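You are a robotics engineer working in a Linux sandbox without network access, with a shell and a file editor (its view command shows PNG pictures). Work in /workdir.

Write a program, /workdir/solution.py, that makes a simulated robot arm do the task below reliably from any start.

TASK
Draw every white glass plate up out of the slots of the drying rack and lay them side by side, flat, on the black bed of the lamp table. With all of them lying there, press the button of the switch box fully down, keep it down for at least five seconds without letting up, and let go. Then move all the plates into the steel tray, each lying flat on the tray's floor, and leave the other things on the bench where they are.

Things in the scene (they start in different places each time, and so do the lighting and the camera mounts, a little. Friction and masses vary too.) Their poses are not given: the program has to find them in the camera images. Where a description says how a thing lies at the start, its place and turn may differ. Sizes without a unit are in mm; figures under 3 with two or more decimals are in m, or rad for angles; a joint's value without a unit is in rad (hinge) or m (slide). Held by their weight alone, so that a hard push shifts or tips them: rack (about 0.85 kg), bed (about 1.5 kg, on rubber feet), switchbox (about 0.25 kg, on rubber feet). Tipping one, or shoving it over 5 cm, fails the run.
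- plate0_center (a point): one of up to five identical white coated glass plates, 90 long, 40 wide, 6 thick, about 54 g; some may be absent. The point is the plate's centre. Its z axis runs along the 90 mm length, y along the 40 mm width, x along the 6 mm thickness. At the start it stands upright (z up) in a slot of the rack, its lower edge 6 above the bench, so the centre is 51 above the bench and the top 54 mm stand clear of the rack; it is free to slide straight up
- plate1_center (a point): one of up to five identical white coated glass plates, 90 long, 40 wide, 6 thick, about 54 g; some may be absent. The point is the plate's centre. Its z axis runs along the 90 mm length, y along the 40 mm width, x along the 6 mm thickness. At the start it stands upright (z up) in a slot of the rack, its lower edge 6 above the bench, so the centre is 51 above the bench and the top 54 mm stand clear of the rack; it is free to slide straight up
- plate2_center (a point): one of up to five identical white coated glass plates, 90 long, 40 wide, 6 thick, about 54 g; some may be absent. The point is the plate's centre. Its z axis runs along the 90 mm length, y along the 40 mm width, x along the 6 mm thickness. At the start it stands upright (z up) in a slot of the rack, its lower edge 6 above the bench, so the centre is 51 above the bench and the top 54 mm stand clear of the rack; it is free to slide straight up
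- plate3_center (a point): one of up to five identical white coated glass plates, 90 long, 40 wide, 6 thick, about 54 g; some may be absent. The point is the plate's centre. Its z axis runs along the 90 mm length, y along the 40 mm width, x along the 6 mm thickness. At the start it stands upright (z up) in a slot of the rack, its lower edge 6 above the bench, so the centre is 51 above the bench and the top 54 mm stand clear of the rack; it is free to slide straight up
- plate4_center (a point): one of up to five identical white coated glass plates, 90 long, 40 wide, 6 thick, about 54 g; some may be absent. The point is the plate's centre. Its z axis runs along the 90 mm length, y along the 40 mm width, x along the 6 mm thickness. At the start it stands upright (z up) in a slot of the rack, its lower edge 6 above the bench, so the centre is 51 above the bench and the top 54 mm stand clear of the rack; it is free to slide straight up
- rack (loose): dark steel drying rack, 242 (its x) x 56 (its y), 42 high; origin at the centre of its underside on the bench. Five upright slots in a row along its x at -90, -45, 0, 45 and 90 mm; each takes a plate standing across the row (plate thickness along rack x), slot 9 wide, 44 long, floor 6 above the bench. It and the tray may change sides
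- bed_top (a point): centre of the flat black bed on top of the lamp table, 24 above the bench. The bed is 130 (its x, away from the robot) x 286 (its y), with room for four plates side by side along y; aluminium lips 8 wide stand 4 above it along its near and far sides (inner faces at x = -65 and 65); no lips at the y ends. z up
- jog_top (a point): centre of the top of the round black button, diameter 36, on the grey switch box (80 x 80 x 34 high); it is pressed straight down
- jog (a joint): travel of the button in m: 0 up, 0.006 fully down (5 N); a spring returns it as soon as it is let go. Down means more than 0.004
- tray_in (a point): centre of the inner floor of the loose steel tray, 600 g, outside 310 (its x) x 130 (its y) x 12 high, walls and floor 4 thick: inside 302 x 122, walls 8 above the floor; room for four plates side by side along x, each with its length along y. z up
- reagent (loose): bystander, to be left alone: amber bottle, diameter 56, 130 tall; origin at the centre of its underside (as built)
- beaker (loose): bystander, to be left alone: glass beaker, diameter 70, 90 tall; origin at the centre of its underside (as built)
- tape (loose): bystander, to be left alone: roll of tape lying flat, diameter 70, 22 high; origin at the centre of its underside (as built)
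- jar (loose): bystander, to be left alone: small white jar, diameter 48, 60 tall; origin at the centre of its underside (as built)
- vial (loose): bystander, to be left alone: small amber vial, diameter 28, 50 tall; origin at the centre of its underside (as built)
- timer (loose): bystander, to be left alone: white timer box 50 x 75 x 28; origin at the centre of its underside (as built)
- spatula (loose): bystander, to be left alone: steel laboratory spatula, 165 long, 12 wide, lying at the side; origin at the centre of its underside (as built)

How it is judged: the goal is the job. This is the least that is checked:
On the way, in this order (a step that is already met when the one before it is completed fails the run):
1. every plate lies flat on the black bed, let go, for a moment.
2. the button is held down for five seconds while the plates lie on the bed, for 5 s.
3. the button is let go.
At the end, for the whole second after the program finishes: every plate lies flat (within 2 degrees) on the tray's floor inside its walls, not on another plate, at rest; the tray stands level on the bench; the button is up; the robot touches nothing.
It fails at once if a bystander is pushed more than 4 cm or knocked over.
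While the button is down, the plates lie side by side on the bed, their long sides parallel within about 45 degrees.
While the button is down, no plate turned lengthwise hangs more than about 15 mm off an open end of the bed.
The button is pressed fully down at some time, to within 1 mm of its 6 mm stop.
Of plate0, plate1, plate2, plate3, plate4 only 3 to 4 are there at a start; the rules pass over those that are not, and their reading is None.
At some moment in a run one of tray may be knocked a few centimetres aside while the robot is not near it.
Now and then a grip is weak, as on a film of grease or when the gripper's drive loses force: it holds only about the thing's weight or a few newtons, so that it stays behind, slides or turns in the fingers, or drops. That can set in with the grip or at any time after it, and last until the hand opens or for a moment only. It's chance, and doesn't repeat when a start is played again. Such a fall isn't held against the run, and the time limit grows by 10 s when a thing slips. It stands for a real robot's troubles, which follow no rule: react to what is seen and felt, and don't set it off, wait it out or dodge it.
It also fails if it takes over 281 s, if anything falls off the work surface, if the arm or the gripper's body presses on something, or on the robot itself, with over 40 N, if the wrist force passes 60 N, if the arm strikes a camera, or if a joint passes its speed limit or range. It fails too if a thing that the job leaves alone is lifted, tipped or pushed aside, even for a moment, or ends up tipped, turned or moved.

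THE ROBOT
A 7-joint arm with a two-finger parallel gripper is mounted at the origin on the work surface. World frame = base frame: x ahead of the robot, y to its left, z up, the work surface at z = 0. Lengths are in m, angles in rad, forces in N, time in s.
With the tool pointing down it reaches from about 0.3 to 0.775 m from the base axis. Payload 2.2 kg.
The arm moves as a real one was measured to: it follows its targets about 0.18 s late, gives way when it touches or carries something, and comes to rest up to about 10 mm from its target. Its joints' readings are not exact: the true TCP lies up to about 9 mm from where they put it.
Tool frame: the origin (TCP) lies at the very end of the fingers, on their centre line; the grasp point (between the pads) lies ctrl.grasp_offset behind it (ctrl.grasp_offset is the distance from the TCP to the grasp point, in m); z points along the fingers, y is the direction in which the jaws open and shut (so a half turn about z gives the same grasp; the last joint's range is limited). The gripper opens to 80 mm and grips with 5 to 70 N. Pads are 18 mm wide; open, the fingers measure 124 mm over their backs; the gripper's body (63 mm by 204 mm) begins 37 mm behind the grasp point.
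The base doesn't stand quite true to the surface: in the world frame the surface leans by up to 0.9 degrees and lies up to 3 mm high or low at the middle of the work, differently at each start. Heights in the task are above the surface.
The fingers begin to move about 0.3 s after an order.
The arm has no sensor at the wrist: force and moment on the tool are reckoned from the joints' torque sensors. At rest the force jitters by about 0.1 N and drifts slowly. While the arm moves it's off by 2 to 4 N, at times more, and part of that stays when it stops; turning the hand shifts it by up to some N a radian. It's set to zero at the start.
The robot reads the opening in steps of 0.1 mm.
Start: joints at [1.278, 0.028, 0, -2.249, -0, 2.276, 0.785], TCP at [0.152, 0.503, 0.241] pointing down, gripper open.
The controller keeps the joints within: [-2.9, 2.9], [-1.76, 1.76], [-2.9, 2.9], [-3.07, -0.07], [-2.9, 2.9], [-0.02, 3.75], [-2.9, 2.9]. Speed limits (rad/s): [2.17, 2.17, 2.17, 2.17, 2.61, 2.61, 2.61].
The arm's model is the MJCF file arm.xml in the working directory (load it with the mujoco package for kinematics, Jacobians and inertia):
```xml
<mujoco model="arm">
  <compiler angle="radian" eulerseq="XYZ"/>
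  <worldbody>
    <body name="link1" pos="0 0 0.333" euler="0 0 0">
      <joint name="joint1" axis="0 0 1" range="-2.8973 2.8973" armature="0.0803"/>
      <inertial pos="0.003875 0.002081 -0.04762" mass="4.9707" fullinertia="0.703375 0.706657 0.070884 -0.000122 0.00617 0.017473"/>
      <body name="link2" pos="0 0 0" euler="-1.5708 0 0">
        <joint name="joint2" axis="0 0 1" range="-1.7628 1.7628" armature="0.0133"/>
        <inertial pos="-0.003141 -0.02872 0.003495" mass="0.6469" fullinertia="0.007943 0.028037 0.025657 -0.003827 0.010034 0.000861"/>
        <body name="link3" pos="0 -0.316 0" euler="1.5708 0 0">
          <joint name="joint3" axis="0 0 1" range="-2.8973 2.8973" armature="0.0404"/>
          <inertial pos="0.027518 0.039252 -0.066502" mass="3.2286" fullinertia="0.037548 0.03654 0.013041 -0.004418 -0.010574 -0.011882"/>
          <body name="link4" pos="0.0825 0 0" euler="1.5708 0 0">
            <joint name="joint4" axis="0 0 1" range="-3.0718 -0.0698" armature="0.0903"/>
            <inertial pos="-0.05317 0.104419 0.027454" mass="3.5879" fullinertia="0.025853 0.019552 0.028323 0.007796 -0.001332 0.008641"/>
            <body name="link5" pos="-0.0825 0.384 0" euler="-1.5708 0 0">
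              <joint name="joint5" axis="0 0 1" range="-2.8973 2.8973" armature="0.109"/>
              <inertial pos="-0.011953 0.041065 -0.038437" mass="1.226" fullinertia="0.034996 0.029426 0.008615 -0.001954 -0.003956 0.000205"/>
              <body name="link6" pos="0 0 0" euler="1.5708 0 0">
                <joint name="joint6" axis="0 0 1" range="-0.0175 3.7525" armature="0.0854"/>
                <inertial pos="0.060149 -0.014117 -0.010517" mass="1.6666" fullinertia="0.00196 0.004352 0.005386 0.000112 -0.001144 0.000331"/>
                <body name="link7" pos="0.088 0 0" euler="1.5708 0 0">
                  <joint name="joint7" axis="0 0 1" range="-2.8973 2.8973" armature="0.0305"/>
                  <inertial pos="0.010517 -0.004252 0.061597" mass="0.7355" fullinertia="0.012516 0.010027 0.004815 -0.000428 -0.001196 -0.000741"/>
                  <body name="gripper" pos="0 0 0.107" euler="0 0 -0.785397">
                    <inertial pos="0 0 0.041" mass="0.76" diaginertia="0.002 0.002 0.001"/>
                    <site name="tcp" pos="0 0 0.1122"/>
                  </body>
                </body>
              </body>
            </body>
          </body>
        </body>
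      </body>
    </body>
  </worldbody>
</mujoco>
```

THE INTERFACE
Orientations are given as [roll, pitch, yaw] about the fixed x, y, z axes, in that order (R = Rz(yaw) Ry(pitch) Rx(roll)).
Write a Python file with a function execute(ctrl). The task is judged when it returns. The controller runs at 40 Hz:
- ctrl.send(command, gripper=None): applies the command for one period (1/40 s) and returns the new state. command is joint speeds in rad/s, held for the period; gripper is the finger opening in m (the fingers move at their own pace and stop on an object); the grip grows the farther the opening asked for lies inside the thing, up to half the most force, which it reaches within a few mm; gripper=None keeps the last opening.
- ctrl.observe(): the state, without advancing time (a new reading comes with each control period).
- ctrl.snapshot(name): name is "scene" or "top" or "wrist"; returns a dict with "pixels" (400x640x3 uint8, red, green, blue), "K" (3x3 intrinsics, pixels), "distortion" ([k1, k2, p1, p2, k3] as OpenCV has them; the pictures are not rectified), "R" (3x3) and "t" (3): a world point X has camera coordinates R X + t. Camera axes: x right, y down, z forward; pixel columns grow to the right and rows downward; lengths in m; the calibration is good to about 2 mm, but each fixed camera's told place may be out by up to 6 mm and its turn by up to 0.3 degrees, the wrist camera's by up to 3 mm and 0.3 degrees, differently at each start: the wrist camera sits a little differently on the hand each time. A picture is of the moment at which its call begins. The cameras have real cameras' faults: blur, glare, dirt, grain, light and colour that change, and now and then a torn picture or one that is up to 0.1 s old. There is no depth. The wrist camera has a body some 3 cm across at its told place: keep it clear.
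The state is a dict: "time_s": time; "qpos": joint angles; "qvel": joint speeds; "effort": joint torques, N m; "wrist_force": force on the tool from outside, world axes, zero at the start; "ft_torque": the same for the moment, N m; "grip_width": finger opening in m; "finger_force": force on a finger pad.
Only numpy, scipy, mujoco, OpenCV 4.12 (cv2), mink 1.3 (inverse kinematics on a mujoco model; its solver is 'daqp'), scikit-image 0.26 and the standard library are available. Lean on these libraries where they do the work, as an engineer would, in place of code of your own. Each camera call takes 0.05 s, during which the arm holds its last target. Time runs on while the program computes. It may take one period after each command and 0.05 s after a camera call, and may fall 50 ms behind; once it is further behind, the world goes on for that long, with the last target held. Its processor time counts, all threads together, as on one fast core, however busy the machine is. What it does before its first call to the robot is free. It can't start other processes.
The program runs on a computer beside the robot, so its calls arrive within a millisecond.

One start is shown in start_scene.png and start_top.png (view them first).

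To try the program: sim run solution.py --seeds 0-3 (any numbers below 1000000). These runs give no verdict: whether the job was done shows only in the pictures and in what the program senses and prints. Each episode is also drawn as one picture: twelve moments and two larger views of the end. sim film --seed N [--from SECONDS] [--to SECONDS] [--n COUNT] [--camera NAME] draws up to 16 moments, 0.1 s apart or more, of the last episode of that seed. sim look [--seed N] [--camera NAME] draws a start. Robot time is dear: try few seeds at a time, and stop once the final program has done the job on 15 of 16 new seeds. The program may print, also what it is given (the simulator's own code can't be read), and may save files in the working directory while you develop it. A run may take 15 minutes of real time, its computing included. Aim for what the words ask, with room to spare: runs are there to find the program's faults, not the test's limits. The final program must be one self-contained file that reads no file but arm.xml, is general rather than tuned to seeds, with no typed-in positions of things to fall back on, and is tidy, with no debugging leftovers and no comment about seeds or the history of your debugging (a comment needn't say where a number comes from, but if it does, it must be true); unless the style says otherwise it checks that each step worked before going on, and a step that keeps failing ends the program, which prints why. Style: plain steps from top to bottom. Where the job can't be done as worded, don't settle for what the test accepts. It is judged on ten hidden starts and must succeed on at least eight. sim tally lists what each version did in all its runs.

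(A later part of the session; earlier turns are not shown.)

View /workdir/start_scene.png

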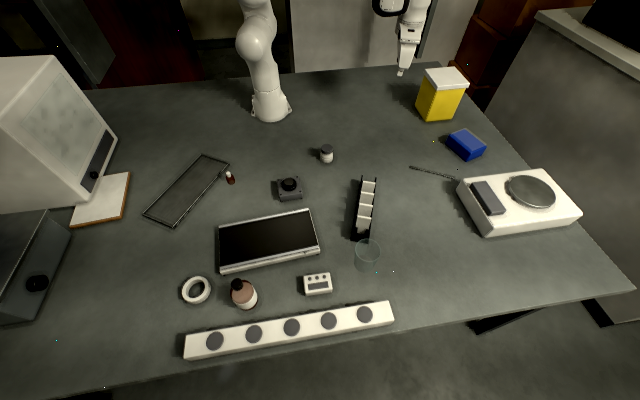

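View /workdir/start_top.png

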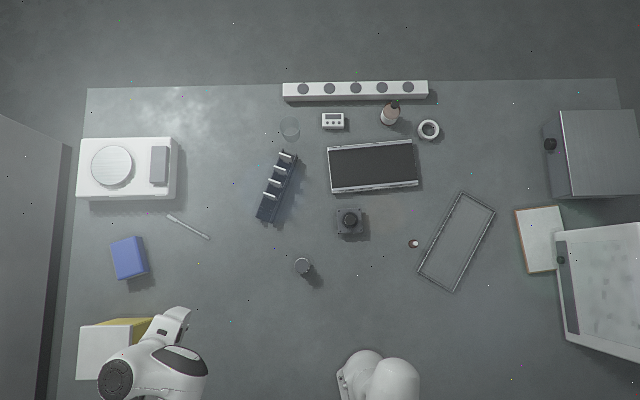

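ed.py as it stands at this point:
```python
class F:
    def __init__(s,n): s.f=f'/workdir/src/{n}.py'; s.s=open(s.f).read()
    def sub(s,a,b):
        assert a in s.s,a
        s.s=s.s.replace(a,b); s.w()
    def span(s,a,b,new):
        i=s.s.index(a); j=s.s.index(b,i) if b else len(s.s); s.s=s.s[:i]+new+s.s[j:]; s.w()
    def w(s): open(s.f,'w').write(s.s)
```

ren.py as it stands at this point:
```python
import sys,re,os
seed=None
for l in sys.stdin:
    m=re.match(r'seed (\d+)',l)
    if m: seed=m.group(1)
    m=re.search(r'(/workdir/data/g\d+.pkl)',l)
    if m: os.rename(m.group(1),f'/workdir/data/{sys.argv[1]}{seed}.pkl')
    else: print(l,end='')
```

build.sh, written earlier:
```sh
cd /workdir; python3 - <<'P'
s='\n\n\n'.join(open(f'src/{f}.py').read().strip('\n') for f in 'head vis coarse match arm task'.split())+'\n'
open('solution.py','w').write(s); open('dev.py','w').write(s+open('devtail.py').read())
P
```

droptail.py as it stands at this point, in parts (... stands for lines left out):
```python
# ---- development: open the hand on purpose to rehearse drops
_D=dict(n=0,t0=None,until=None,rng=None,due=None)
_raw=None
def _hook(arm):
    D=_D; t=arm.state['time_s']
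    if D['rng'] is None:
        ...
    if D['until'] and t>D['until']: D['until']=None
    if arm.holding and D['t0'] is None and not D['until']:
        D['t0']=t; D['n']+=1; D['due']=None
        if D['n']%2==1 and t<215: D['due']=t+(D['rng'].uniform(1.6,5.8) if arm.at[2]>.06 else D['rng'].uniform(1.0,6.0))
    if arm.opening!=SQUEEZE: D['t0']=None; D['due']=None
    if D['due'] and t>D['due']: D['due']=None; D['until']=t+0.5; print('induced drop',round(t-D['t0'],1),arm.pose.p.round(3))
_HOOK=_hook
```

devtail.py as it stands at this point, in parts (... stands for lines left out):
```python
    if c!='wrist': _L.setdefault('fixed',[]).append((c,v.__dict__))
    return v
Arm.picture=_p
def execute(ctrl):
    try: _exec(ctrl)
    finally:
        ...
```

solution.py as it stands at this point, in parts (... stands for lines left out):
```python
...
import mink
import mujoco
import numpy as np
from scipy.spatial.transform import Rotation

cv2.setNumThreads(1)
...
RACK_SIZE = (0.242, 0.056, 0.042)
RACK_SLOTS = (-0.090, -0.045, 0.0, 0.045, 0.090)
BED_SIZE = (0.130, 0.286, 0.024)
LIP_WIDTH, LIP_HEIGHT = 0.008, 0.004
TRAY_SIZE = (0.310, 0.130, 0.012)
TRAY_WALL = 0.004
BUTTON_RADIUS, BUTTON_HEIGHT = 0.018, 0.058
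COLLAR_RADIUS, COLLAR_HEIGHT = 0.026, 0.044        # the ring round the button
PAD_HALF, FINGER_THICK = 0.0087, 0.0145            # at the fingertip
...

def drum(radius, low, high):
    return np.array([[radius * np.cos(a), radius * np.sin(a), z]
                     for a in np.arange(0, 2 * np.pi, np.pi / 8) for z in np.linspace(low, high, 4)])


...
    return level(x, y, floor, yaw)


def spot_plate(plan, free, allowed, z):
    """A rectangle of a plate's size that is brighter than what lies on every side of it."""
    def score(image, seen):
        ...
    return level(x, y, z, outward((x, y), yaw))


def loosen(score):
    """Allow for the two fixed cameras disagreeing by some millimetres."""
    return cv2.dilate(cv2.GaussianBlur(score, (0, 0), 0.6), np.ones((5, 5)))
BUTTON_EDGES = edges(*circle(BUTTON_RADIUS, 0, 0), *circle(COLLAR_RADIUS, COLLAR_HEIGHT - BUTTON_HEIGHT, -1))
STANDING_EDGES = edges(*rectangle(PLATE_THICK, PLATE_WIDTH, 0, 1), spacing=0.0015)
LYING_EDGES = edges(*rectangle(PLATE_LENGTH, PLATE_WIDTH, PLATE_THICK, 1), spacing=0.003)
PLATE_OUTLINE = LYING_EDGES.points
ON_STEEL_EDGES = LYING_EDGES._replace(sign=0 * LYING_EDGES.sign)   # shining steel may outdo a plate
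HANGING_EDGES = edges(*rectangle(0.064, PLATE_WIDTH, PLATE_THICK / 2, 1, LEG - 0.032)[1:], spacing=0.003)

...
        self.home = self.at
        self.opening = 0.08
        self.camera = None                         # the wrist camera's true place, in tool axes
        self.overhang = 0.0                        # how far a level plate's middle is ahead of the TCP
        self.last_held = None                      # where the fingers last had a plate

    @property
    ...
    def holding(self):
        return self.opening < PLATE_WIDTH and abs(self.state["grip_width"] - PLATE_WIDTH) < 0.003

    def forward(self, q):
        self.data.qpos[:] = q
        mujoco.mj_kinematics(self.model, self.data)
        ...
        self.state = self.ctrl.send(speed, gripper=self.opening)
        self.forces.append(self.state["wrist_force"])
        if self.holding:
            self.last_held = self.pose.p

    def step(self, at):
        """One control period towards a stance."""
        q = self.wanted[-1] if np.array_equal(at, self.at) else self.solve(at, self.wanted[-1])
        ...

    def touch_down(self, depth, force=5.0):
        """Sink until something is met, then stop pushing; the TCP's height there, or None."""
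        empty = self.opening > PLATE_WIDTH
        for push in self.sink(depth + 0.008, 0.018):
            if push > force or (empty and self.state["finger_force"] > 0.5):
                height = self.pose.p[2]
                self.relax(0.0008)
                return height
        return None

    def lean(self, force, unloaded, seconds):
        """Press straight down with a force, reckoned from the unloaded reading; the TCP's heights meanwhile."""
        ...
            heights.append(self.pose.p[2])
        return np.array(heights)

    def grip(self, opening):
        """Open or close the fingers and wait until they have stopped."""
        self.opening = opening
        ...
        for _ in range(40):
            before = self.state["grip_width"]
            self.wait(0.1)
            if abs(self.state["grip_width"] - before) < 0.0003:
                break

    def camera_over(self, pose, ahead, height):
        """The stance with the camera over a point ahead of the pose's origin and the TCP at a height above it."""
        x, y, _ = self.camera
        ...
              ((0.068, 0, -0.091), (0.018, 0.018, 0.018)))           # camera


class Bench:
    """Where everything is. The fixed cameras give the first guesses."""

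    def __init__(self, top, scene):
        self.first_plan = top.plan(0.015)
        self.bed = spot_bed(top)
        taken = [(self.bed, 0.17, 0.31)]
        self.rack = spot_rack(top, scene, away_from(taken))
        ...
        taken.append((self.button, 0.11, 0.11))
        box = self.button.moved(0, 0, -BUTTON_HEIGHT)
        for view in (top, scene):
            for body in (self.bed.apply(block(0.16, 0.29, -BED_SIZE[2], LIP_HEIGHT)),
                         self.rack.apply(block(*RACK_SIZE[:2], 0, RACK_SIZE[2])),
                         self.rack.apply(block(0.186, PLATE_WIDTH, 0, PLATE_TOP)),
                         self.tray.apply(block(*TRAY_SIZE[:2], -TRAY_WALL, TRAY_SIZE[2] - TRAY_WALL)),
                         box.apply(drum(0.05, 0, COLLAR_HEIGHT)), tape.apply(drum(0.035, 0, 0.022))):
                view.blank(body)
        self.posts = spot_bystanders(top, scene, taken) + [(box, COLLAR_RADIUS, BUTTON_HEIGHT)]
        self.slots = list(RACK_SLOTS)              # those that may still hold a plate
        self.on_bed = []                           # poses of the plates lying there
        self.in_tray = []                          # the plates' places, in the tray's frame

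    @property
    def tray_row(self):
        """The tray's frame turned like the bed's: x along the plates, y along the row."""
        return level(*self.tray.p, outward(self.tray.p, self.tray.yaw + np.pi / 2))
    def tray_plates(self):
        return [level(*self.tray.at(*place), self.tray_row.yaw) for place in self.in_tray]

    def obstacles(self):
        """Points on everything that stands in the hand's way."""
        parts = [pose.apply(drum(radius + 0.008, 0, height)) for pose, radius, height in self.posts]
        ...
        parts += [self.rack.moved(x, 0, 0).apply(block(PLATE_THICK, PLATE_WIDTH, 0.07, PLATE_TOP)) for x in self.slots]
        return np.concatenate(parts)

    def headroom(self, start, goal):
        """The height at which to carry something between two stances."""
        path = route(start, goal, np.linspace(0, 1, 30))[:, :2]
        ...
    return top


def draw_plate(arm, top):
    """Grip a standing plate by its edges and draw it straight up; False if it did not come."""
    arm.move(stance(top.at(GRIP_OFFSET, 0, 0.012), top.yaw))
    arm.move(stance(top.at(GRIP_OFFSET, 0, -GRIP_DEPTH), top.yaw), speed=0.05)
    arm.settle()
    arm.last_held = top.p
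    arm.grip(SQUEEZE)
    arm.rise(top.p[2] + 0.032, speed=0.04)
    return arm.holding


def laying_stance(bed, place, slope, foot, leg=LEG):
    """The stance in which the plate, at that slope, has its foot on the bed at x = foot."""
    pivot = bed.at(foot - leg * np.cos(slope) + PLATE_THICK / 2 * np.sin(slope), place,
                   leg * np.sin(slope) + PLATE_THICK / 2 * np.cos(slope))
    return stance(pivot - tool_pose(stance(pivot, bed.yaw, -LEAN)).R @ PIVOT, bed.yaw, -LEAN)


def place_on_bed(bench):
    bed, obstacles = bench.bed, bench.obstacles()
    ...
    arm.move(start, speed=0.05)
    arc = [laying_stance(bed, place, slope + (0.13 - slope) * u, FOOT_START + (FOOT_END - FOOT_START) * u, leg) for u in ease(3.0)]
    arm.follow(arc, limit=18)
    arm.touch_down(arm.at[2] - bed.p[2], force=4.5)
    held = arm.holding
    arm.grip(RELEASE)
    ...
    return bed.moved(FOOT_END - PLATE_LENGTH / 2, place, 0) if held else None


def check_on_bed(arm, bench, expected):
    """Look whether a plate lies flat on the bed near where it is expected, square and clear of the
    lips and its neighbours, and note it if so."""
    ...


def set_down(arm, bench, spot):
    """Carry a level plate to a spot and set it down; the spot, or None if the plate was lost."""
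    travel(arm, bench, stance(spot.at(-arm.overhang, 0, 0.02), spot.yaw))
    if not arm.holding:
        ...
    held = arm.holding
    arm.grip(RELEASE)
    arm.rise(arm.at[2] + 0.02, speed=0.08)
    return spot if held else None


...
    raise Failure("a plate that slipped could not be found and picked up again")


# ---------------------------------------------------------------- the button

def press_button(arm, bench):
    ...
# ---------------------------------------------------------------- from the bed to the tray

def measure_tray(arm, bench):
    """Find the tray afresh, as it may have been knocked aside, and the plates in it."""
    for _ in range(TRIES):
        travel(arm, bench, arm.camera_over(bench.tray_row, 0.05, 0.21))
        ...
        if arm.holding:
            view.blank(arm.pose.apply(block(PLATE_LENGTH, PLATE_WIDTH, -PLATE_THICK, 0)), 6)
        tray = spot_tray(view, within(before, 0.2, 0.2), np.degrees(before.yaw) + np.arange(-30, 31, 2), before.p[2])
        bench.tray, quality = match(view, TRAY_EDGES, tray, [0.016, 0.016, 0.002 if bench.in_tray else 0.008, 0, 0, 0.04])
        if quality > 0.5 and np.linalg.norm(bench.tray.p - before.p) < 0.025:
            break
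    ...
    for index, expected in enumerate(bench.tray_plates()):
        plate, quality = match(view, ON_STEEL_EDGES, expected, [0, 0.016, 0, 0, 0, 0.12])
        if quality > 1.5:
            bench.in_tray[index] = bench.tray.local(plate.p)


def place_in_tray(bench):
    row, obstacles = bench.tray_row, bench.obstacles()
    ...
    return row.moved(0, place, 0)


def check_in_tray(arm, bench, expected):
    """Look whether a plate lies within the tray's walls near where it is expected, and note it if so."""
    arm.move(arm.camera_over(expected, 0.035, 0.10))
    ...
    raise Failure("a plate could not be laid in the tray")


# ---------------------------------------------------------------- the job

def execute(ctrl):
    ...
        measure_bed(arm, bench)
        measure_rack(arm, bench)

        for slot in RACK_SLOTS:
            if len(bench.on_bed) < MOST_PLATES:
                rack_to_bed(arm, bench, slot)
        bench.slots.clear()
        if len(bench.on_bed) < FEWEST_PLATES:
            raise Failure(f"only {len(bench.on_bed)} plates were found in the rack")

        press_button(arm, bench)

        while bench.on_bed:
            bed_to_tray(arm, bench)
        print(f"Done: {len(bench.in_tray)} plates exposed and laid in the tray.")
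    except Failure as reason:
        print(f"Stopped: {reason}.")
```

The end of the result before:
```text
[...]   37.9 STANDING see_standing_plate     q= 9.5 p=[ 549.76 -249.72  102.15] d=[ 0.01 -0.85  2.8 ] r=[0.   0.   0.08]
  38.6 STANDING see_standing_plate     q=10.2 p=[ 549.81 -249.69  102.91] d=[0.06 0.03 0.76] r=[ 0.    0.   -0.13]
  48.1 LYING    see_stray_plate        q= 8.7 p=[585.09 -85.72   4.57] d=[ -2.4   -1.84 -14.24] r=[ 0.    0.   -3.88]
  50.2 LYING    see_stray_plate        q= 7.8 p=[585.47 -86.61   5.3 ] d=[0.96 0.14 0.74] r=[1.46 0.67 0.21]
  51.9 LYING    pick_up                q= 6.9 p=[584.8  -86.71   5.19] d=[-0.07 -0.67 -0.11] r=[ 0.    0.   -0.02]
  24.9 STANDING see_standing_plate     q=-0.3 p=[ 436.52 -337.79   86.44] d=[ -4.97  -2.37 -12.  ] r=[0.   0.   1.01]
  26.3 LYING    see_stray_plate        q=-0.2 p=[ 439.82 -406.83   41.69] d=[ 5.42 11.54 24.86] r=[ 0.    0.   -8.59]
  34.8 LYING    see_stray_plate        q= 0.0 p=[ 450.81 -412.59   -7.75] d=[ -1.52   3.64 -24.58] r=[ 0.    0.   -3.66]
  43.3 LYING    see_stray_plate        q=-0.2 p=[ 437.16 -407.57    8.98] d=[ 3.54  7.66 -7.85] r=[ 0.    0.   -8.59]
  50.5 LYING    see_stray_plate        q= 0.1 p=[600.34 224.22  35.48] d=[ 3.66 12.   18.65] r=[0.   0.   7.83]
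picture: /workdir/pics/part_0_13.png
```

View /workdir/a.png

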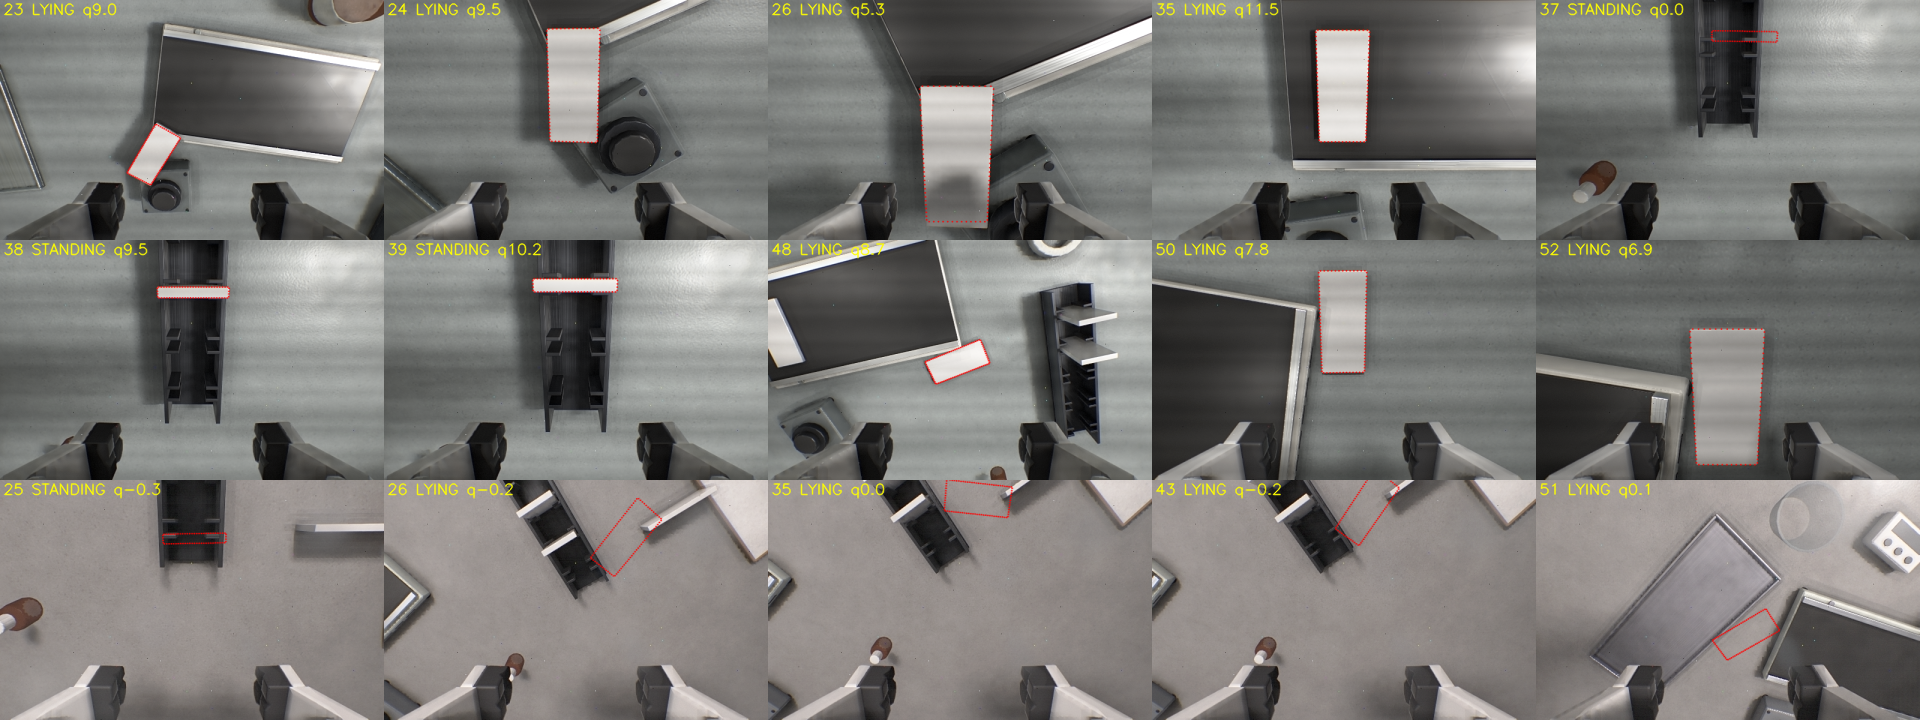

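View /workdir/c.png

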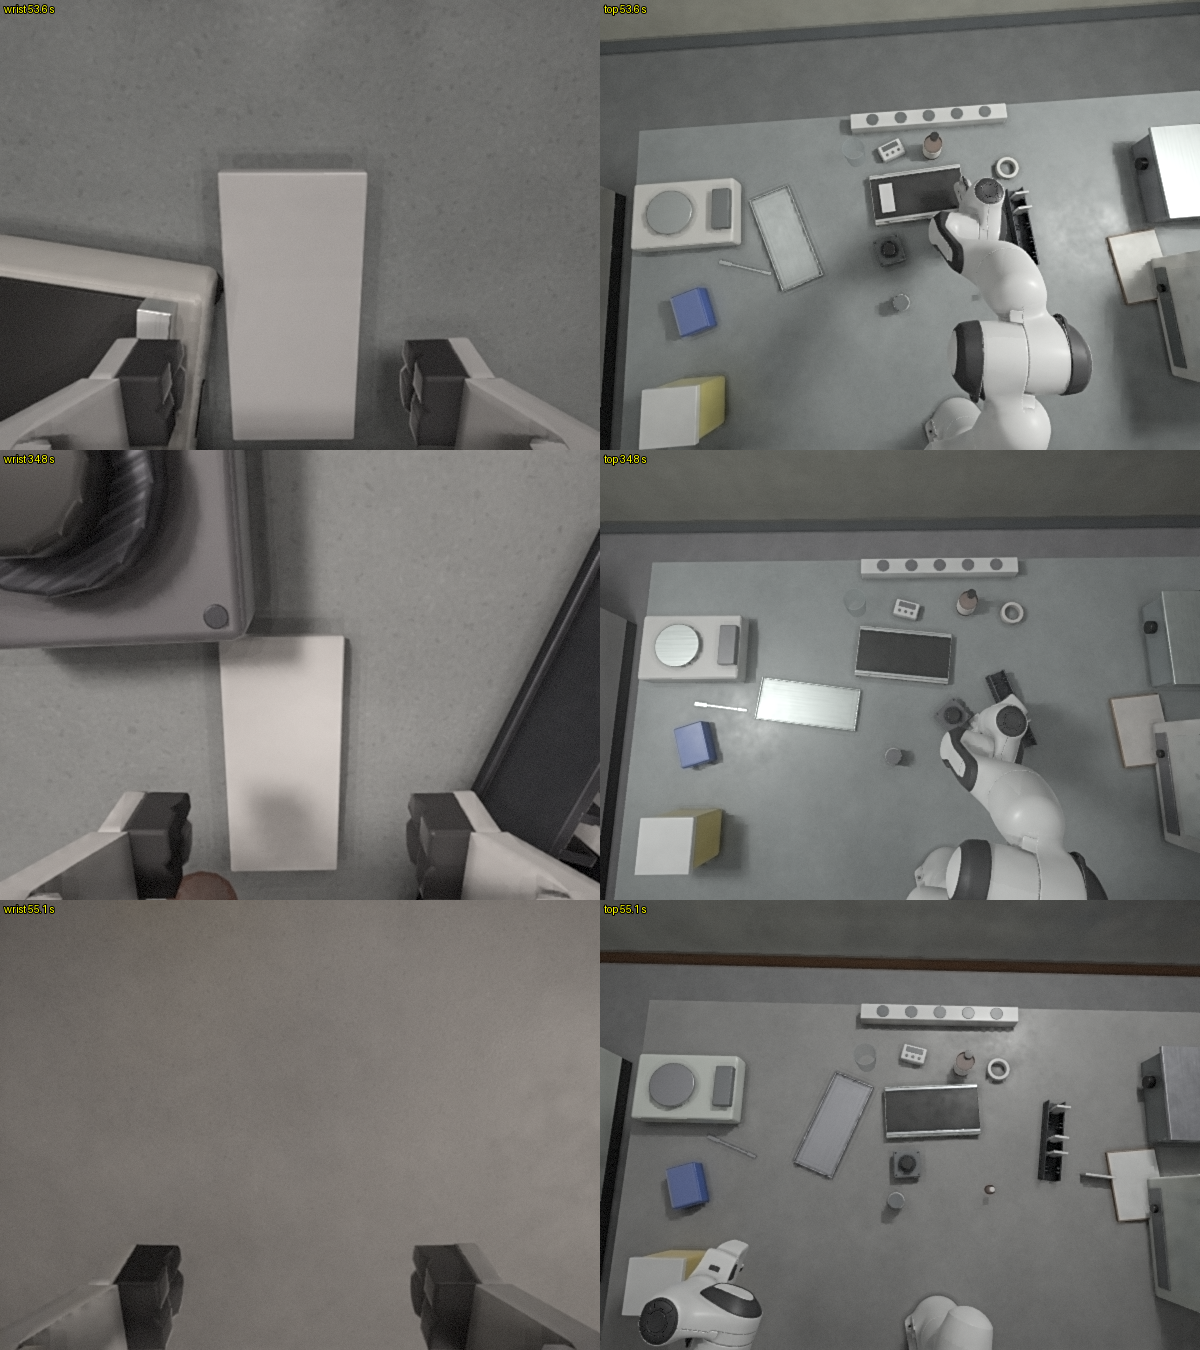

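```bash
cd /workdir; python3 - <<'E'
from ed import F
a=F('arm')
a.sub("""        self.overhang = 0.0                        # how far a level plate's middle is ahead of the TCP
""","""        self.overhang = self.droop = 0.0           # a lying plate in the hand: middle ahead of, end below the TCP
        self.weakened = False                      # whether the present grip has lost force at some time
""")
a.sub("""            self.last_held = self.pose.p
""","""            self.last_held = self.pose.p
            self.weakened |= self.state["finger_force"] < 15
""")
a.sub("""            if abs(self.state["grip_width"] - before) < 0.0003:
                break
""","""            if abs(self.state["grip_width"] - before) < 0.0003:
                break
        self.weakened = False
""")
a.sub("    def forward(self, q):",'''    @property
    def firm(self):
        return self.holding and not self.weakened

    def forward(self, q):''')
a.sub("self.sink(depth + 0.008, 0.018)","self.sink(depth, 0.018)")
a.sub("empty = self.opening > PLATE_WIDTH","empty = not self.holding")
a.sub("""                return height
        return None""","""                return height
        self.settle(0.001)
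        return None""")
c=F('coarse')
c.span("def spot_plate","def loosen",'''def spot_plate(plan, free, allowed, z, width):
    """A strip of a plate's length and of that width, brighter than what lies on every side of it."""
    margin = 0.006 if width > 0.02 else 0.015      # the face of a plate on edge shows beside its top

    def score(image, seen):
        steps = []
        for s in (-1, 1):
            end, side = s * PLATE_LENGTH / 2, s * width / 2
            steps.append(mean(image, end - s * 0.009, 0, 0.006, 0.8 * width)
                         - mean(image, end + s * 0.009, 0, 0.006, 0.8 * width))
            steps.append(mean(image, 0, side - s * min(0.006, width / 2), 0.08, 0.006)
                         - mean(image, 0, side + s * margin, 0.08, 0.006))
        steps = np.tanh(np.array(steps) / 30)
        return (steps.sum(0) + 2 * steps.min(0)) * mean(seen, 0, 0, PLATE_LENGTH, width)

    x, y, yaw = scan([plan, free], np.arange(-90, 90, 5), score, allowed)
    return level(x, y, z, outward((x, y), yaw))


''')
m=F('match')
m.sub("PLATE_OUTLINE = LYING_EDGES.points\n","ON_EDGE_EDGES = edges(*rectangle(PLATE_LENGTH, PLATE_THICK, PLATE_WIDTH, 1), spacing=0.002)\n")
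h=F('head')
h.sub("def drum(",'''def outline(length, width, z):
    """Points round a level rectangle, a few millimetres apart."""
    corners = [(x * length / 2, y * width / 2, z) for x, y in ((1, 1), (-1, 1), (-1, -1), (1, -1), (1, 1))]
    return np.concatenate([np.linspace(a, b, round(np.linalg.norm(np.subtract(a, b)) / 0.005), endpoint=False)
                           for a, b in zip(corners, corners[1:])])


def drum(''')
h.sub("np.arange(0, 2 * np.pi, np.pi / 8) for z in np.linspace(low, high, 4)","np.arange(0, 2 * np.pi, np.pi / 16) for z in np.linspace(low, high, 4)")
h.sub("LIP_WIDTH, LIP_HEIGHT","BED_HOUSING = (0.166, 0.294)\nLIP_WIDTH, LIP_HEIGHT")
h.sub("BUTTON_RADIUS, BUTTON_HEIGHT","BOX_RADIUS, BOX_HEIGHT = 0.046, 0.034              # the switch box, whichever way it is turned\nBUTTON_RADIUS, BUTTON_HEIGHT")

t=F('task')
t.sub("        self.first_plan = top.plan(0.015)\n","""        self.first_plan = top.plan(STRAY_HEIGHT)
        glint = cv2.morphologyEx(cv2.blur(self.first_plan, (2, 2)), cv2.MORPH_TOPHAT, np.ones((25, 25)))
        self.bright = cv2.dilate(glint, np.ones((3, 3))) > 45     # things that could pass for a fallen plate
""")
t.sub("class Bench:","STRAY_HEIGHT = 0.02                                # about where a fallen plate shows on the bench map\n\n\nclass Bench:")
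t.s=t.s.replace("# camera\n\n\nSTRAY","# camera\nSTRAY"); t.w()
t.sub("block(0.16, 0.29, -BED_SIZE[2]","block(*BED_HOUSING, -BED_SIZE[2]")
t.sub("box.apply(drum(0.05, 0, COLLAR_HEIGHT))","box.apply(drum(BOX_RADIUS, 0, COLLAR_HEIGHT))")
t.sub("""spot_bystanders(top, scene, taken) + [(box, COLLAR_RADIUS, BUTTON_HEIGHT)]
""","""spot_bystanders(top, scene, taken) + [
            (box, BUTTON_RADIUS, BUTTON_HEIGHT), (box, BOX_RADIUS, BOX_HEIGHT), (tape, 0.035, 0.022)]
""")
t.sub("""in the tray's frame
""","""in the tray's frame
        self.fallen = []                           # where plates fell that are still to be fetched
        self.felt = []                             # points where the fingers met something unforeseen
""")
t.span("    def obstacles(self)","    def headroom",'''    def placed(self):
        return self.on_bed + self.tray_plates()

    def obstacles(self):
        """Points on everything that could be in the way of the hand, the fingers or a sliding plate."""
        parts = [pose.apply(drum(radius + 0.008, 0, height)) for pose, radius, height in self.posts]
        parts += [self.rack.apply(outline(*RACK_SIZE)), self.bed.apply(outline(*BED_HOUSING, 0)),
                  self.bed.apply(outline(BED_SIZE[0], BED_SIZE[1], LIP_HEIGHT)),
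                  self.tray.apply(TRAY_EDGES.points)]
        parts += [self.rack.moved(x, 0, 0).apply(outline(PLATE_THICK, PLATE_WIDTH, z))
                  for x in self.slots for z in (0.07, PLATE_TOP)]
        parts += [plate.apply(LYING_EDGES.points) for plate in self.placed()]
        return np.concatenate(parts + self.felt)

''')
t.sub("self.bed.apply(outline(BED_SIZE[0], BED_SIZE[1], LIP_HEIGHT)),\n                  self.tray.apply(TRAY_EDGES.points)]",
 "self.tray.apply(TRAY_EDGES.points)]\n        parts += [self.bed.moved(s * (BED_SIZE[0] + LIP_WIDTH) / 2, 0, 0).apply(outline(LIP_WIDTH, BED_SIZE[1], LIP_HEIGHT))\n                  for s in (-1, 1)]")
t.span("def draw_plate","def laying_stance",'''def draw_plate(arm, top):
    """Grip a standing plate by its edges and draw it straight up; False if it did not come firmly."""
    grasp = stance(top.at(GRIP_OFFSET, 0, -GRIP_DEPTH), top.yaw)
    arm.move(grasp + [0, 0, 0.026, 0, 0])
    arm.move(grasp, speed=0.05)
    arm.settle()
    arm.last_held = top.p
    arm.grip(SQUEEZE)
    arm.rise(grasp[2] + 0.022, speed=0.04)         # the foot is still in the slot
    if arm.firm:
        arm.rise(grasp[2] + 0.05, speed=0.05)
    elif arm.holding:
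        arm.move(grasp, speed=0.05)
        arm.grip(0.060)
    return arm.holding


''')
t.sub("arm.touch_down(arm.at[2] - bed.p[2], force=4.5)","arm.touch_down(arm.at[2] - bed.p[2] + 0.008, force=4.5)")
t.span("def check_on_bed","# ---------------------------------------------------------------- the button",'''def check_on_bed(bench, view, expected):
    """Whether a plate lies on the bed near where it is expected, square and clear of the lips and
    its neighbours; it is noted if so."""
    plate, quality = match(view, LYING_EDGES, expected, [0.02, 0.015, 0.005, 0, 0, 0.25])
    corners = np.abs(bench.bed.local(plate.apply(block(PLATE_LENGTH, PLATE_WIDTH, 0, 0))))
    good = (quality > SEEN and np.all(corners[:, :2] < np.array(BED_SIZE[:2]) / 2)
            and all(abs(plate.local(other.p)[1]) > 0.052 for other in bench.on_bed))
    if good:
        bench.on_bed.append(plate)
    return good


def look_at(arm, bench, plate):
    travel(arm, bench, arm.camera_over(plate, 0.035, 0.10))
    return arm.look()


def stray_to_bed(arm, bench, near):
    for _ in range(TRIES):
        fetch_stray_plate(arm, bench, near)
        expected = set_down(arm, bench, bench.bed.moved(0, place_on_bed(bench), 0))
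        if expected and check_on_bed(bench, look_at(arm, bench, expected), expected):
            return
        near = arm.last_held
    raise Failure("a plate could not be laid on the bed")


def rack_to_bed(arm, bench, slot):
    """Empty one slot of the rack onto the bed."""
    top = see_standing_plate(arm, bench, slot)
    bench.slots.remove(slot)
    if top is None:
        return
    for _ in range(TRIES):
        expected = lay_on_bed(arm, bench) if draw_plate(arm, top) else None
        if expected and check_on_bed(bench, look_at(arm, bench, expected), expected):
            return
        print("A plate slipped on its way to the bed.")
        over_slot = np.linalg.norm(bench.rack.local(arm.last_held)[:2] - [slot, 0]) < 0.02
        top = see_standing_plate(arm, bench, slot) if over_slot else None
        if top is None:
            break
    else:
        raise Failure("a plate will not come out of the rack")

    # A plate on the bed is in the way of the others. Elsewhere, the others are in its way.
    plate, _ = find_stray_plate(arm, bench, arm.last_held)
    if np.all(np.abs(bench.bed.local(plate.p)[:2]) < np.array(BED_SIZE[:2]) / 2 + 0.04) and plate.p[2] > bench.bed.p[2] - 0.012:
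        stray_to_bed(arm, bench, plate.p)
    else:
        bench.fallen.append(plate.p)


def review_bed(arm, bench):
    """See that all plates lie on the bed, and put right any that a falling one has struck."""
    for _ in range(TRIES):
        travel(arm, bench, arm.camera_over(bench.bed, 0.04, 0.15))
        view, laid, bench.on_bed = arm.look(), bench.on_bed, []
        moved = [plate for plate in laid if not check_on_bed(bench, view, plate)]
        if not moved:
            return
        for plate in moved:
            stray_to_bed(arm, bench, plate.p)
    raise Failure("the plates do not all lie flat on the bed")


# ---------------------------------------------------------------- plates that lie flat

def in_tray(bench, point):
    return np.all(np.abs(bench.tray.local(point)[:2]) < np.array(TRAY_SIZE[:2]) / 2)


def choose_grasp(plate, obstacles):
    """How to grip a lying plate: the TCP's stance, the opening, and the least room to spare."""
    flat = level(*plate.p, plate.yaw)
    beside = flat.local(obstacles[obstacles[:, 2] > plate.p[2] + 0.003])
    options = []
    for along in (0.0, -0.012, 0.012, -0.024, 0.024, -0.034, 0.034):
        ys = beside[np.abs(beside[:, 0] - along) < PAD_HALF + 0.003, 1]
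        # Each finger goes down in the middle of the gap on its side.
        gaps = np.array([np.min(s * ys[s * ys > 0], initial=1) - PLATE_WIDTH / 2 - FINGER_THICK for s in (1, -1)]) / 2
        left, right = np.clip(gaps, 0.001, 0.007)
        at = stance(plate.at(along, (left - right) / 2, 0), plate.yaw)
        room = min(*gaps, clearance(at, obstacles))
        options.append((min(room, 0.0025) - 0.02 * abs(along), at, PLATE_WIDTH + left + right, room))
    return max(options, key=lambda option: option[0])[1:]


def pick_up(arm, bench, plate, caution=0.012):
    """Grip a lying plate across its width and lift it; False if it did not come firmly.

    The fingers feel their way down from the height given as caution."""
    obstacles = bench.obstacles()
    at, arm.opening, room = choose_grasp(plate, obstacles)
    if room < 0:
        return False
    travel(arm, bench, at + [0, 0, 0.045, 0, 0])
    model = ON_STEEL_EDGES if in_tray(bench, plate.p) else LYING_EDGES
    plate, quality = match(arm.look(), model, plate, [0.01, 0.01, 0.004, 0, 0, 0.12])
    at, arm.opening, room = choose_grasp(plate, obstacles)
    if quality < 1 or room < -0.001:
        return False
    arm.move(at + [0, 0, caution, 0, 0], speed=0.1)
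    arm.settle(0.0012)
    height = arm.touch_down(caution + 0.003)
    if height is not None and height > at[2] + 0.0045:
        bench.felt.append(arm.pose.apply(np.array([[0, s * (arm.opening / 2 + 0.005), 0] for s in (-1, 1)])))
        return False
    grasp = arm.at
    arm.overhang, arm.droop = -plate.local(at[:3])[0], abs(plate.R[2, 0]) * PLATE_LENGTH * 0.8
    arm.grip(SQUEEZE)
    arm.rise(grasp[2] + 0.015, speed=0.05)
    if arm.holding and not arm.firm:
        arm.touch_down(0.016)
        arm.grip(RELEASE)
    return arm.holding


def set_down(arm, bench, spot):
    """Carry a lying plate to a spot and set it down; the spot, or None if the plate was lost."""
    above = 0.02 + arm.droop
    travel(arm, bench, stance(spot.at(-arm.overhang, 0, above), spot.yaw), hanging=arm.droop)
    if not arm.holding:
        return None
    arm.settle(0.0012)
    height = arm.touch_down(above + 0.012)
    if height is not None and height > spot.p[2] + 0.005:   # it slopes in the fingers: press it flat
        arm.touch_down(above, force=12)
    held = arm.holding
    arm.grip(RELEASE)
    arm.rise(arm.at[2] + 0.02, speed=0.08)
    return spot if held else None


# ---------------------------------------------------------------- plates that got away

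def stray_area(bench):
    """Where on the bench map the middle of a fallen plate could be."""
    free = away_from([(plate, 0.05, 0.024) for plate in bench.placed()], reach=0.8)
    return free & (~bench.bright | within(bench.bed, *BED_HOUSING) | within(bench.tray, *TRAY_SIZE[:2]))


def see_stray_plate(arm, bench, near):
    """A fallen plate near a point and whether it stands on its long edge, or None."""
    area = level(*near[:2], bench.bed.p[2] - BED_SIZE[2] + STRAY_HEIGHT, np.arctan2(near[1], near[0]))
    allowed = within(area, 0.24, 0.36) & stray_area(bench)
    if not allowed.any():
        return None
    travel(arm, bench, arm.camera_over(area, 0.065, 0.28))
    view = arm.look()
    plans = view.plan(area.p[2]), view.plan(area.p[2], view.clear)

    plate = spot_plate(*plans, allowed, area.p[2], PLATE_WIDTH)
    plate, _ = match(view, LYING_EDGES, plate, [0.012, 0.012, 0.025, 0, 0, 0.15])
    travel(arm, bench, arm.camera_over(plate, 0.035, 0.14))
    view = arm.look()
    plate, _ = match(view, LYING_EDGES, plate, [0.016, 0.012, 0.025, 0, 0.6, 0.15])
    plate, quality = match(view, LYING_EDGES, plate, [0.005, 0.004, 0.012, 0.25, 0.25, 0.06])
    if quality > SEEN and all(np.linalg.norm(other.p - plate.p) > 0.005 for other in bench.placed()):
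        return plate, False

    for rim in ((bench.bed, BED_SIZE[0], 1), (bench.tray, *TRAY_SIZE[:2])):   # lips and rims are bright strips too
        allowed &= within(rim[0], rim[1] - 0.015, rim[2] - 0.025) | ~within(rim[0], rim[1] + 0.035, rim[2] + 0.015)
    plate = spot_plate(*plans, allowed, area.p[2] - STRAY_HEIGHT + 0.01, PLATE_THICK)
    for span in (0.022, 0.008):
        travel(arm, bench, arm.camera_over(plate, 0.035, 0.16))
        plate, quality = match(arm.look(), ON_EDGE_EDGES, plate, [span, span, span, 0, 8 * span, 8 * span])
    return (plate, True) if quality > 3.5 else None


def find_stray_plate(arm, bench, near):
    """Look where the plate fell, then wherever the top camera shows something bright and new."""
    found = see_stray_plate(arm, bench, near)
    if found:
        return found
    travel(arm, bench, arm.home)
    change = arm.picture("top").plan(STRAY_HEIGHT) - bench.first_plan
    change = mean(change, 0, 0, 0.02, 0.02) - mean(change, 0, 0, 0.12, 0.12)
    allowed = stray_area(bench) & away_from([(plate, 0.11, 0.065) for plate in bench.placed()], reach=0.8)
    for _ in range(TRIES):
        spot = level(*peak(change, allowed), 0, 0)
        found = see_stray_plate(arm, bench, spot.p)
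        if found:
            return found
        allowed &= ~within(spot, 0.16, 0.16)
    raise Failure("a plate that slipped cannot be found")


def shove(points, step, obstacles):
    """How near the points come to the obstacles, seen from above, while they slide by a step."""
    near = obstacles[np.linalg.norm(obstacles[:, :2] - points[:, :2].mean(0), axis=1) < 0.18]
    swept = np.concatenate([points + share * step for share in np.linspace(0.2, 1, 5)])
    return cKDTree(np.r_[near[:, :2], [[0, 0]]]).query(swept[:, :2])[0].min()


def freest_azimuth(points, obstacles):
    """The turn of the upright hand that leaves it most room at all the points, and that room."""
    bearing = np.arctan2(points[0][1], points[0][0])
    room, azimuth = max((min(min(clearance(stance(p, a), obstacles), 0.02) for p in points) - 0.001 * abs(a - bearing), a)
                        for a in bearing + np.radians(np.arange(-105, 106, 15)))
    return azimuth, room


def slide_clear(arm, bench, plate):
    """Press the shut fingers on a plate that has no room beside it, and slide it to where it has."""
    obstacles = bench.obstacles()
    standing = obstacles[obstacles[:, 2] > plate.p[2] + 0.003]
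    rim, middle = plate.apply(LYING_EDGES.points), plate.at(0, 0, PLATE_THICK)
    options = []
    for angle in np.radians(np.arange(0, 360, 30)):
        for way in (0.015, 0.03, 0.05, 0.075):
            step = way * np.array([np.cos(angle), np.sin(angle), 0])
            room = choose_grasp(Pose(plate.p + step, plate.R), obstacles)[2]
            if 0.33 < np.hypot(*(middle + step)[:2]) < 0.76:
                options.append((min(room, 0.004) + min(shove(rim, step, standing), 0.005) - 0.02 * way, step))
    step = max(options, key=lambda option: option[0])[1]
    choices = [(*freest_azimuth([p, p + step], obstacles), p)
               for p in (plate.at(along, 0, PLATE_THICK) for along in (0, -0.015, 0.015, -0.03, 0.03))]
    azimuth, room, point = max(choices, key=lambda choice: min(choice[1], 0.004))
    if room < 0:
        raise Failure("a fallen plate lies where the hand cannot get at it")
    arm.opening = 0.008
    travel(arm, bench, stance(point + 0.04 * UP, azimuth))
    if arm.touch_down(0.05) is not None:
        arm.drag(step)
    arm.rise(arm.at[2] + 0.02, speed=0.08)
    return plate.p + step


def topple(arm, bench, plate):
    """Push over a plate that stands on its long edge, towards the side with more room."""
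    obstacles = bench.obstacles()
    standing = obstacles[obstacles[:, 2] > plate.p[2] + 0.003]
    side = max((-1, 1), key=lambda s: shove(plate.apply(ON_EDGE_EDGES.points), 0.05 * s * plate.R[:, 1], standing))
    start, end = [plate.at(0, side * y, PLATE_WIDTH - 0.008) for y in (-0.028, 0.004)]
    azimuth, room = freest_azimuth([start, end], obstacles)
    if room < 0:
        raise Failure("a fallen plate stands where the hand cannot get at it")
    arm.opening = 0.0
    travel(arm, bench, stance(start + 0.03 * UP, azimuth))
    if arm.touch_down(0.03) is None:
        arm.move(stance(end, azimuth), speed=0.04)
    return plate.at(0, side * 0.025, 0)


def fetch_stray_plate(arm, bench, near):
    """Find a plate that got away and take it into the hand."""
    for _ in range(TRIES + 2):
        arm.opening = 0.058
        plate, on_edge = find_stray_plate(arm, bench, near)
        if on_edge:
            near = topple(arm, bench, plate)
        elif choose_grasp(plate, bench.obstacles())[2] < 0.001:
            near = slide_clear(arm, bench, plate)
        elif pick_up(arm, bench, plate, caution=0.04):
            bench.felt.clear()
            return
        else:
            near = plate.p
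    raise Failure("a plate that slipped could not be picked up again")


''')
t.span("def check_in_tray","# ---------------------------------------------------------------- the job",'''def check_in_tray(bench, view, expected):
    """Whether a plate lies within the tray's walls near where it is expected; it is noted if so."""
    plate, quality = match(view, ON_STEEL_EDGES, expected, [0.012, 0.012, 0.008, 0, 0, 0.15])
    corners = np.abs(bench.tray.local(plate.apply(block(PLATE_LENGTH, PLATE_WIDTH, 0, 0))))
    good = (quality > 1 and np.all(corners[:, :2] < np.array(TRAY_SIZE[:2]) / 2 - TRAY_WALL + 0.002)
            and all(abs(plate.local(other.p)[1]) > PLATE_WIDTH for other in bench.tray_plates()))
    if good:
        bench.in_tray.append(bench.tray.local(plate.p) * [1, 1, 0])
    return good


def carry_to_tray(arm, bench, near):
    """Lay the plate in the hand, or else the one lost near a point, in the tray."""
    for _ in range(TRIES):
        if not arm.holding:
            print("A plate slipped on its way to the tray.")
            fetch_stray_plate(arm, bench, near)
        measure_tray(arm, bench)
        expected = set_down(arm, bench, place_in_tray(bench)) if arm.holding else None
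        if expected and check_in_tray(bench, look_at(arm, bench, expected), expected):
            return
        near = arm.last_held
    raise Failure("a plate could not be laid in the tray")


def bed_to_tray(arm, bench):
    """Move the plate that is nearest the tray from the bed into the tray."""
    plate = bench.on_bed.pop(np.argmin([np.linalg.norm(other.p - bench.tray.p) for other in bench.on_bed]))
    pick_up(arm, bench, plate)
    carry_to_tray(arm, bench, plate.p)


def review_tray(arm, bench):
    """See that all plates lie in the tray, and put right any that have been struck."""
    for _ in range(TRIES):
        view = measure_tray(arm, bench)
        laid, bench.in_tray = bench.tray_plates(), []
        doubtful = [plate for plate in laid if not check_in_tray(bench, view, plate)]
        moved = [plate for plate in doubtful if not check_in_tray(bench, look_at(arm, bench, plate), plate)]
        if not moved:
            return
        for plate in moved:
            carry_to_tray(arm, bench, plate.p)
    raise Failure("the plates do not all lie in the tray")


''')
t.sub('''"""Find the tray afresh, as it may have been knocked aside, and the plates in it."""''','''"""Find the tray afresh, as it may have been knocked aside, and the plates in it; returns the view."""''')
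t.sub("""            bench.in_tray[index] = bench.tray.local(plate.p)
""","""            bench.in_tray[index] = bench.tray.local(plate.p)
    return view
""")
t.sub("0.002 if bench.in_tray else 0.008, 0, 0, 0.04])","0 if bench.in_tray else 0.008, 0, 0, 0.04])")
t.sub("""        if expected and check_in_tray(bench, look_at(arm, bench, expected), expected):
""","""        if expected and not bench.in_tray:         # touch tells the floor's height better than sight
            bench.tray = level(*bench.tray.p[:2], expected.p[2], bench.tray.yaw)
        if expected and check_in_tray(bench, look_at(arm, bench, expected), expected):
""")
t.sub('''set it down; the spot, or None if the plate was lost."""''','''set it down; where it should lie, or None if it was lost."""''')
t.sub("""        arm.touch_down(above, force=12)
    held = arm.holding
""","""        height = arm.touch_down(above, force=12)
    held = arm.holding and height is not None
""")
t.sub("    return spot if held else None","    return level(*spot.p[:2], height, spot.yaw) if held else None")
t.span("        for slot in RACK_SLOTS:\n            if len","        print(f\"Done",'''        for slot in RACK_SLOTS:
            if len(bench.on_bed) + len(bench.fallen) < MOST_PLATES:
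                rack_to_bed(arm, bench, slot)
        bench.slots.clear()
        while bench.fallen:
            stray_to_bed(arm, bench, bench.fallen.pop())
        if len(bench.on_bed) < FEWEST_PLATES:
            raise Failure(f"only {len(bench.on_bed)} plates were found in the rack")
        review_bed(arm, bench)

        press_button(arm, bench)

        while bench.on_bed:
            bed_to_tray(arm, bench)
        review_tray(arm, bench)
''')
h.sub("from scipy.spatial.transform","from scipy.spatial import cKDTree\nfrom scipy.spatial.transform")
a.sub("    def grip(self",'''    def drag(self, step, force=3.0):
        """Move sideways by a step while keeping a light force on what the fingertips have touched."""
        self.wait(0.3)
        start, unloaded, depth = self.at, self.force[2], 0.002
        for share in np.r_[np.zeros(20), ease(0.6 + np.linalg.norm(step) / 0.035)]:
            load = max(self.force[2] - unloaded - 2, 2 * self.state["finger_force"])
            depth = np.clip(depth + 0.004 * TICK * (force - load), -0.01, 0.02)
            self.trim = self.free_trim
            self.step(start + [*(share * step[:2]), -depth, 0, 0])
            if np.linalg.norm(self.force) > 18:
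                break
        self.relax(0.002)

    def grip(self''')
E
python3 - <<'E'
s=open('/workdir/droptail.py').read()
s=s.replace("if D['n']%2==1 and t<215:","if t<200 and t-D.get('last',-99)>25 and D.get('fn')!=_key(arm):").replace("D['due']=None; D['until']=t+0.5;","D['due']=None; D['last']=t; D['fn']=_key(arm); D['until']=t+0.5;")
s=s.replace("def _hook(arm):","""def _key(arm):
    f=_in.currentframe()
    while f and 'bench' not in f.f_locals: f=f.f_back
    b=f.f_locals['bench']
    while f.f_back.f_code.co_name!='execute': f=f.f_back
    return _D.get('fn') if f.f_code.co_name in('stray_to_bed','review_bed','review_tray') else (len(b.slots),len(b.in_tray))
def _hook(arm):""")
open('/workdir/droptail.py','w').write(s)
s=open('/workdir/devtail.py').read()
s=s.replace("def execute(ctrl):","""def _trace(n):
    f=globals()[n]
    def g(*a,**k):
        r=f(*a,**k); print('   ',n,'->',r if isinstance(r,(bool,np.bool_,type(None))) else np.round(r,3) if isinstance(r,np.ndarray) else (r[0].p.round(3),r[1])); return r
    globals()[n]=g
for _n in ('see_stray_plate','topple','slide_clear'): _trace(_n)
def execute(ctrl):""")
open('/workdir/devtail.py','w').write(s)
E
sh build.sh; cat dev.py droptail.py > drop.py; python3 -c "import solution"; sim run drop.py --seeds 12-14 | python3 ren.py r
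```

```text
seed 12: ran (162.98 s, 3.23 s of it while the program computed)
  peaks (forces smoothed over 0.04 s; joint_speed as a share of its limit): {'wrist_N': 13.91, 'joint_speed': 0.49}
  printed:
    [16.4] induced drop 1.8 [ 0.464 -0.256  0.132]
    [16.6] A plate slipped on its way to the bed.
    [44.5] induced drop 1.8 [ 0.553 -0.249  0.137]
    [48.1] A plate slipped on its way to the bed.
    [77.2] induced drop 4.2 [0.689 0.021 0.206]
    [84.0] A plate slipped on its way to the bed.
    [88.9]     see_stray_plate -> (array([ 0.558, -0.011,  0.004]), False)
    [110.3]     see_stray_plate -> (array([ 0.558, -0.011,  0.004]), False)
    [145.3] induced drop 1.7 [0.662 0.154 0.127]
    [148.7] A plate slipped on its way to the tray.
    [152.6]     see_stray_plate -> (array([0.663, 0.171, 0.029]), False)
    [161.3] Stopped: the hand cannot reach [0.645 0.497 0.15 ].
seed 13: stopped at 261.27 s: the program stopped with an error, or used up its computing time (261.27 s, 5.33 s of it while the program computed)
  peaks (forces smoothed over 0.04 s; joint_speed as a share of its limit): {'wrist_N': 17.64, 'joint_speed': 0.71}
  printed:
    Traceback (most recent call last):
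      File "/workdir/drop.py", line 1399, in execute
        f=f'/workdir/data/g{_t.time_ns()}.pkl'; _pk.dump(_L,open(f,'wb')); _print(f)
                                                ~~~~~~~~^^^^^^^^^^^^^^^^^
    OSError: [Errno 27] File too large
    [19.0] induced drop 5.1 [ 0.596 -0.064  0.203]
    [21.0] A plate slipped on its way to the bed.
    [25.0]     see_stray_plate -> (array([ 0.571, -0.049,  0.001]), False)
    [55.9] induced drop 4.9 [0.631 0.023 0.203]
    [57.6] A plate slipped on its way to the bed.
    [61.7]     see_stray_plate -> (array([ 0.571, -0.049,  0.001]), False)
    [67.8]     see_stray_plate -> (array([ 0.571, -0.049,  0.001]), False)
    [75.2]     slide_clear -> [ 0.556 -0.075  0.001]
    [79.4]     see_stray_plate -> (array([ 0.564, -0.065,  0.001]), False)
    [90.6]     see_stray_plate -> (array([ 0.563, -0.066,  0.001]), False)
    [107.8]     see_stray_plate -> (array([0.51 , 0.103, 0.002]), False)
    [145.6] A plate slipped on its way to the tray.
    [149.4]     see_stray_plate -> (array([0.651, 0.154, 0.028]), False)
    [159.0]     see_stray_plate -> (array([0.65 , 0.152, 0.028]), False)
    [168.0] induced drop 3.8 [0.477 0.414 0.218]
    [170.8] A plate slipped on its way to the tray.
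    [175.4]     see_stray_plate -> (array([0.474, 0.353, 0.007]), False)
    [184.4]     see_stray_plate -> (array([0.474, 0.353, 0.008]), False)
    [193.9]     see_stray_plate -> (array([0.475, 0.353, 0.007]), False)
    [202.9]     see_stray_plate -> (array([0.475, 0.354, 0.007]), False)
    [212.1]     see_stray_plate -> (array([0.475, 0.354, 0.008]), False)
    [261.3] Done: 3 plates exposed and laid in the tray.
seed 14: ran (97.03 s, 3.66 s of it while the program computed)
  peaks (forces smoothed over 0.04 s; joint_speed as a share of its limit): {'wrist_N': 11.44, 'joint_speed': 0.48}
  printed:
    [16.8] induced drop 1.8 [ 0.446 -0.337  0.132]
    [21.8] A plate slipped on its way to the bed.
    [52.9] induced drop 2.7 [ 0.489 -0.341  0.205]
    [56.2] A plate slipped on its way to the bed.
    [63.2]     see_stray_plate -> None
    [76.7]     see_stray_plate -> None
    [82.7]     see_stray_plate -> None
    [89.8]     see_stray_plate -> None
    [95.6]     see_stray_plate -> None
    [95.6] Stopped: a plate that slipped cannot be found.
seed 12 drawn, picture: /workdir/pics/film_59_12.png
seed 13 drawn, picture: /workdir/pics/film_59_13.png
seed 14 drawn, picture: /workdir/pics/film_59_14.png
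3 run
```

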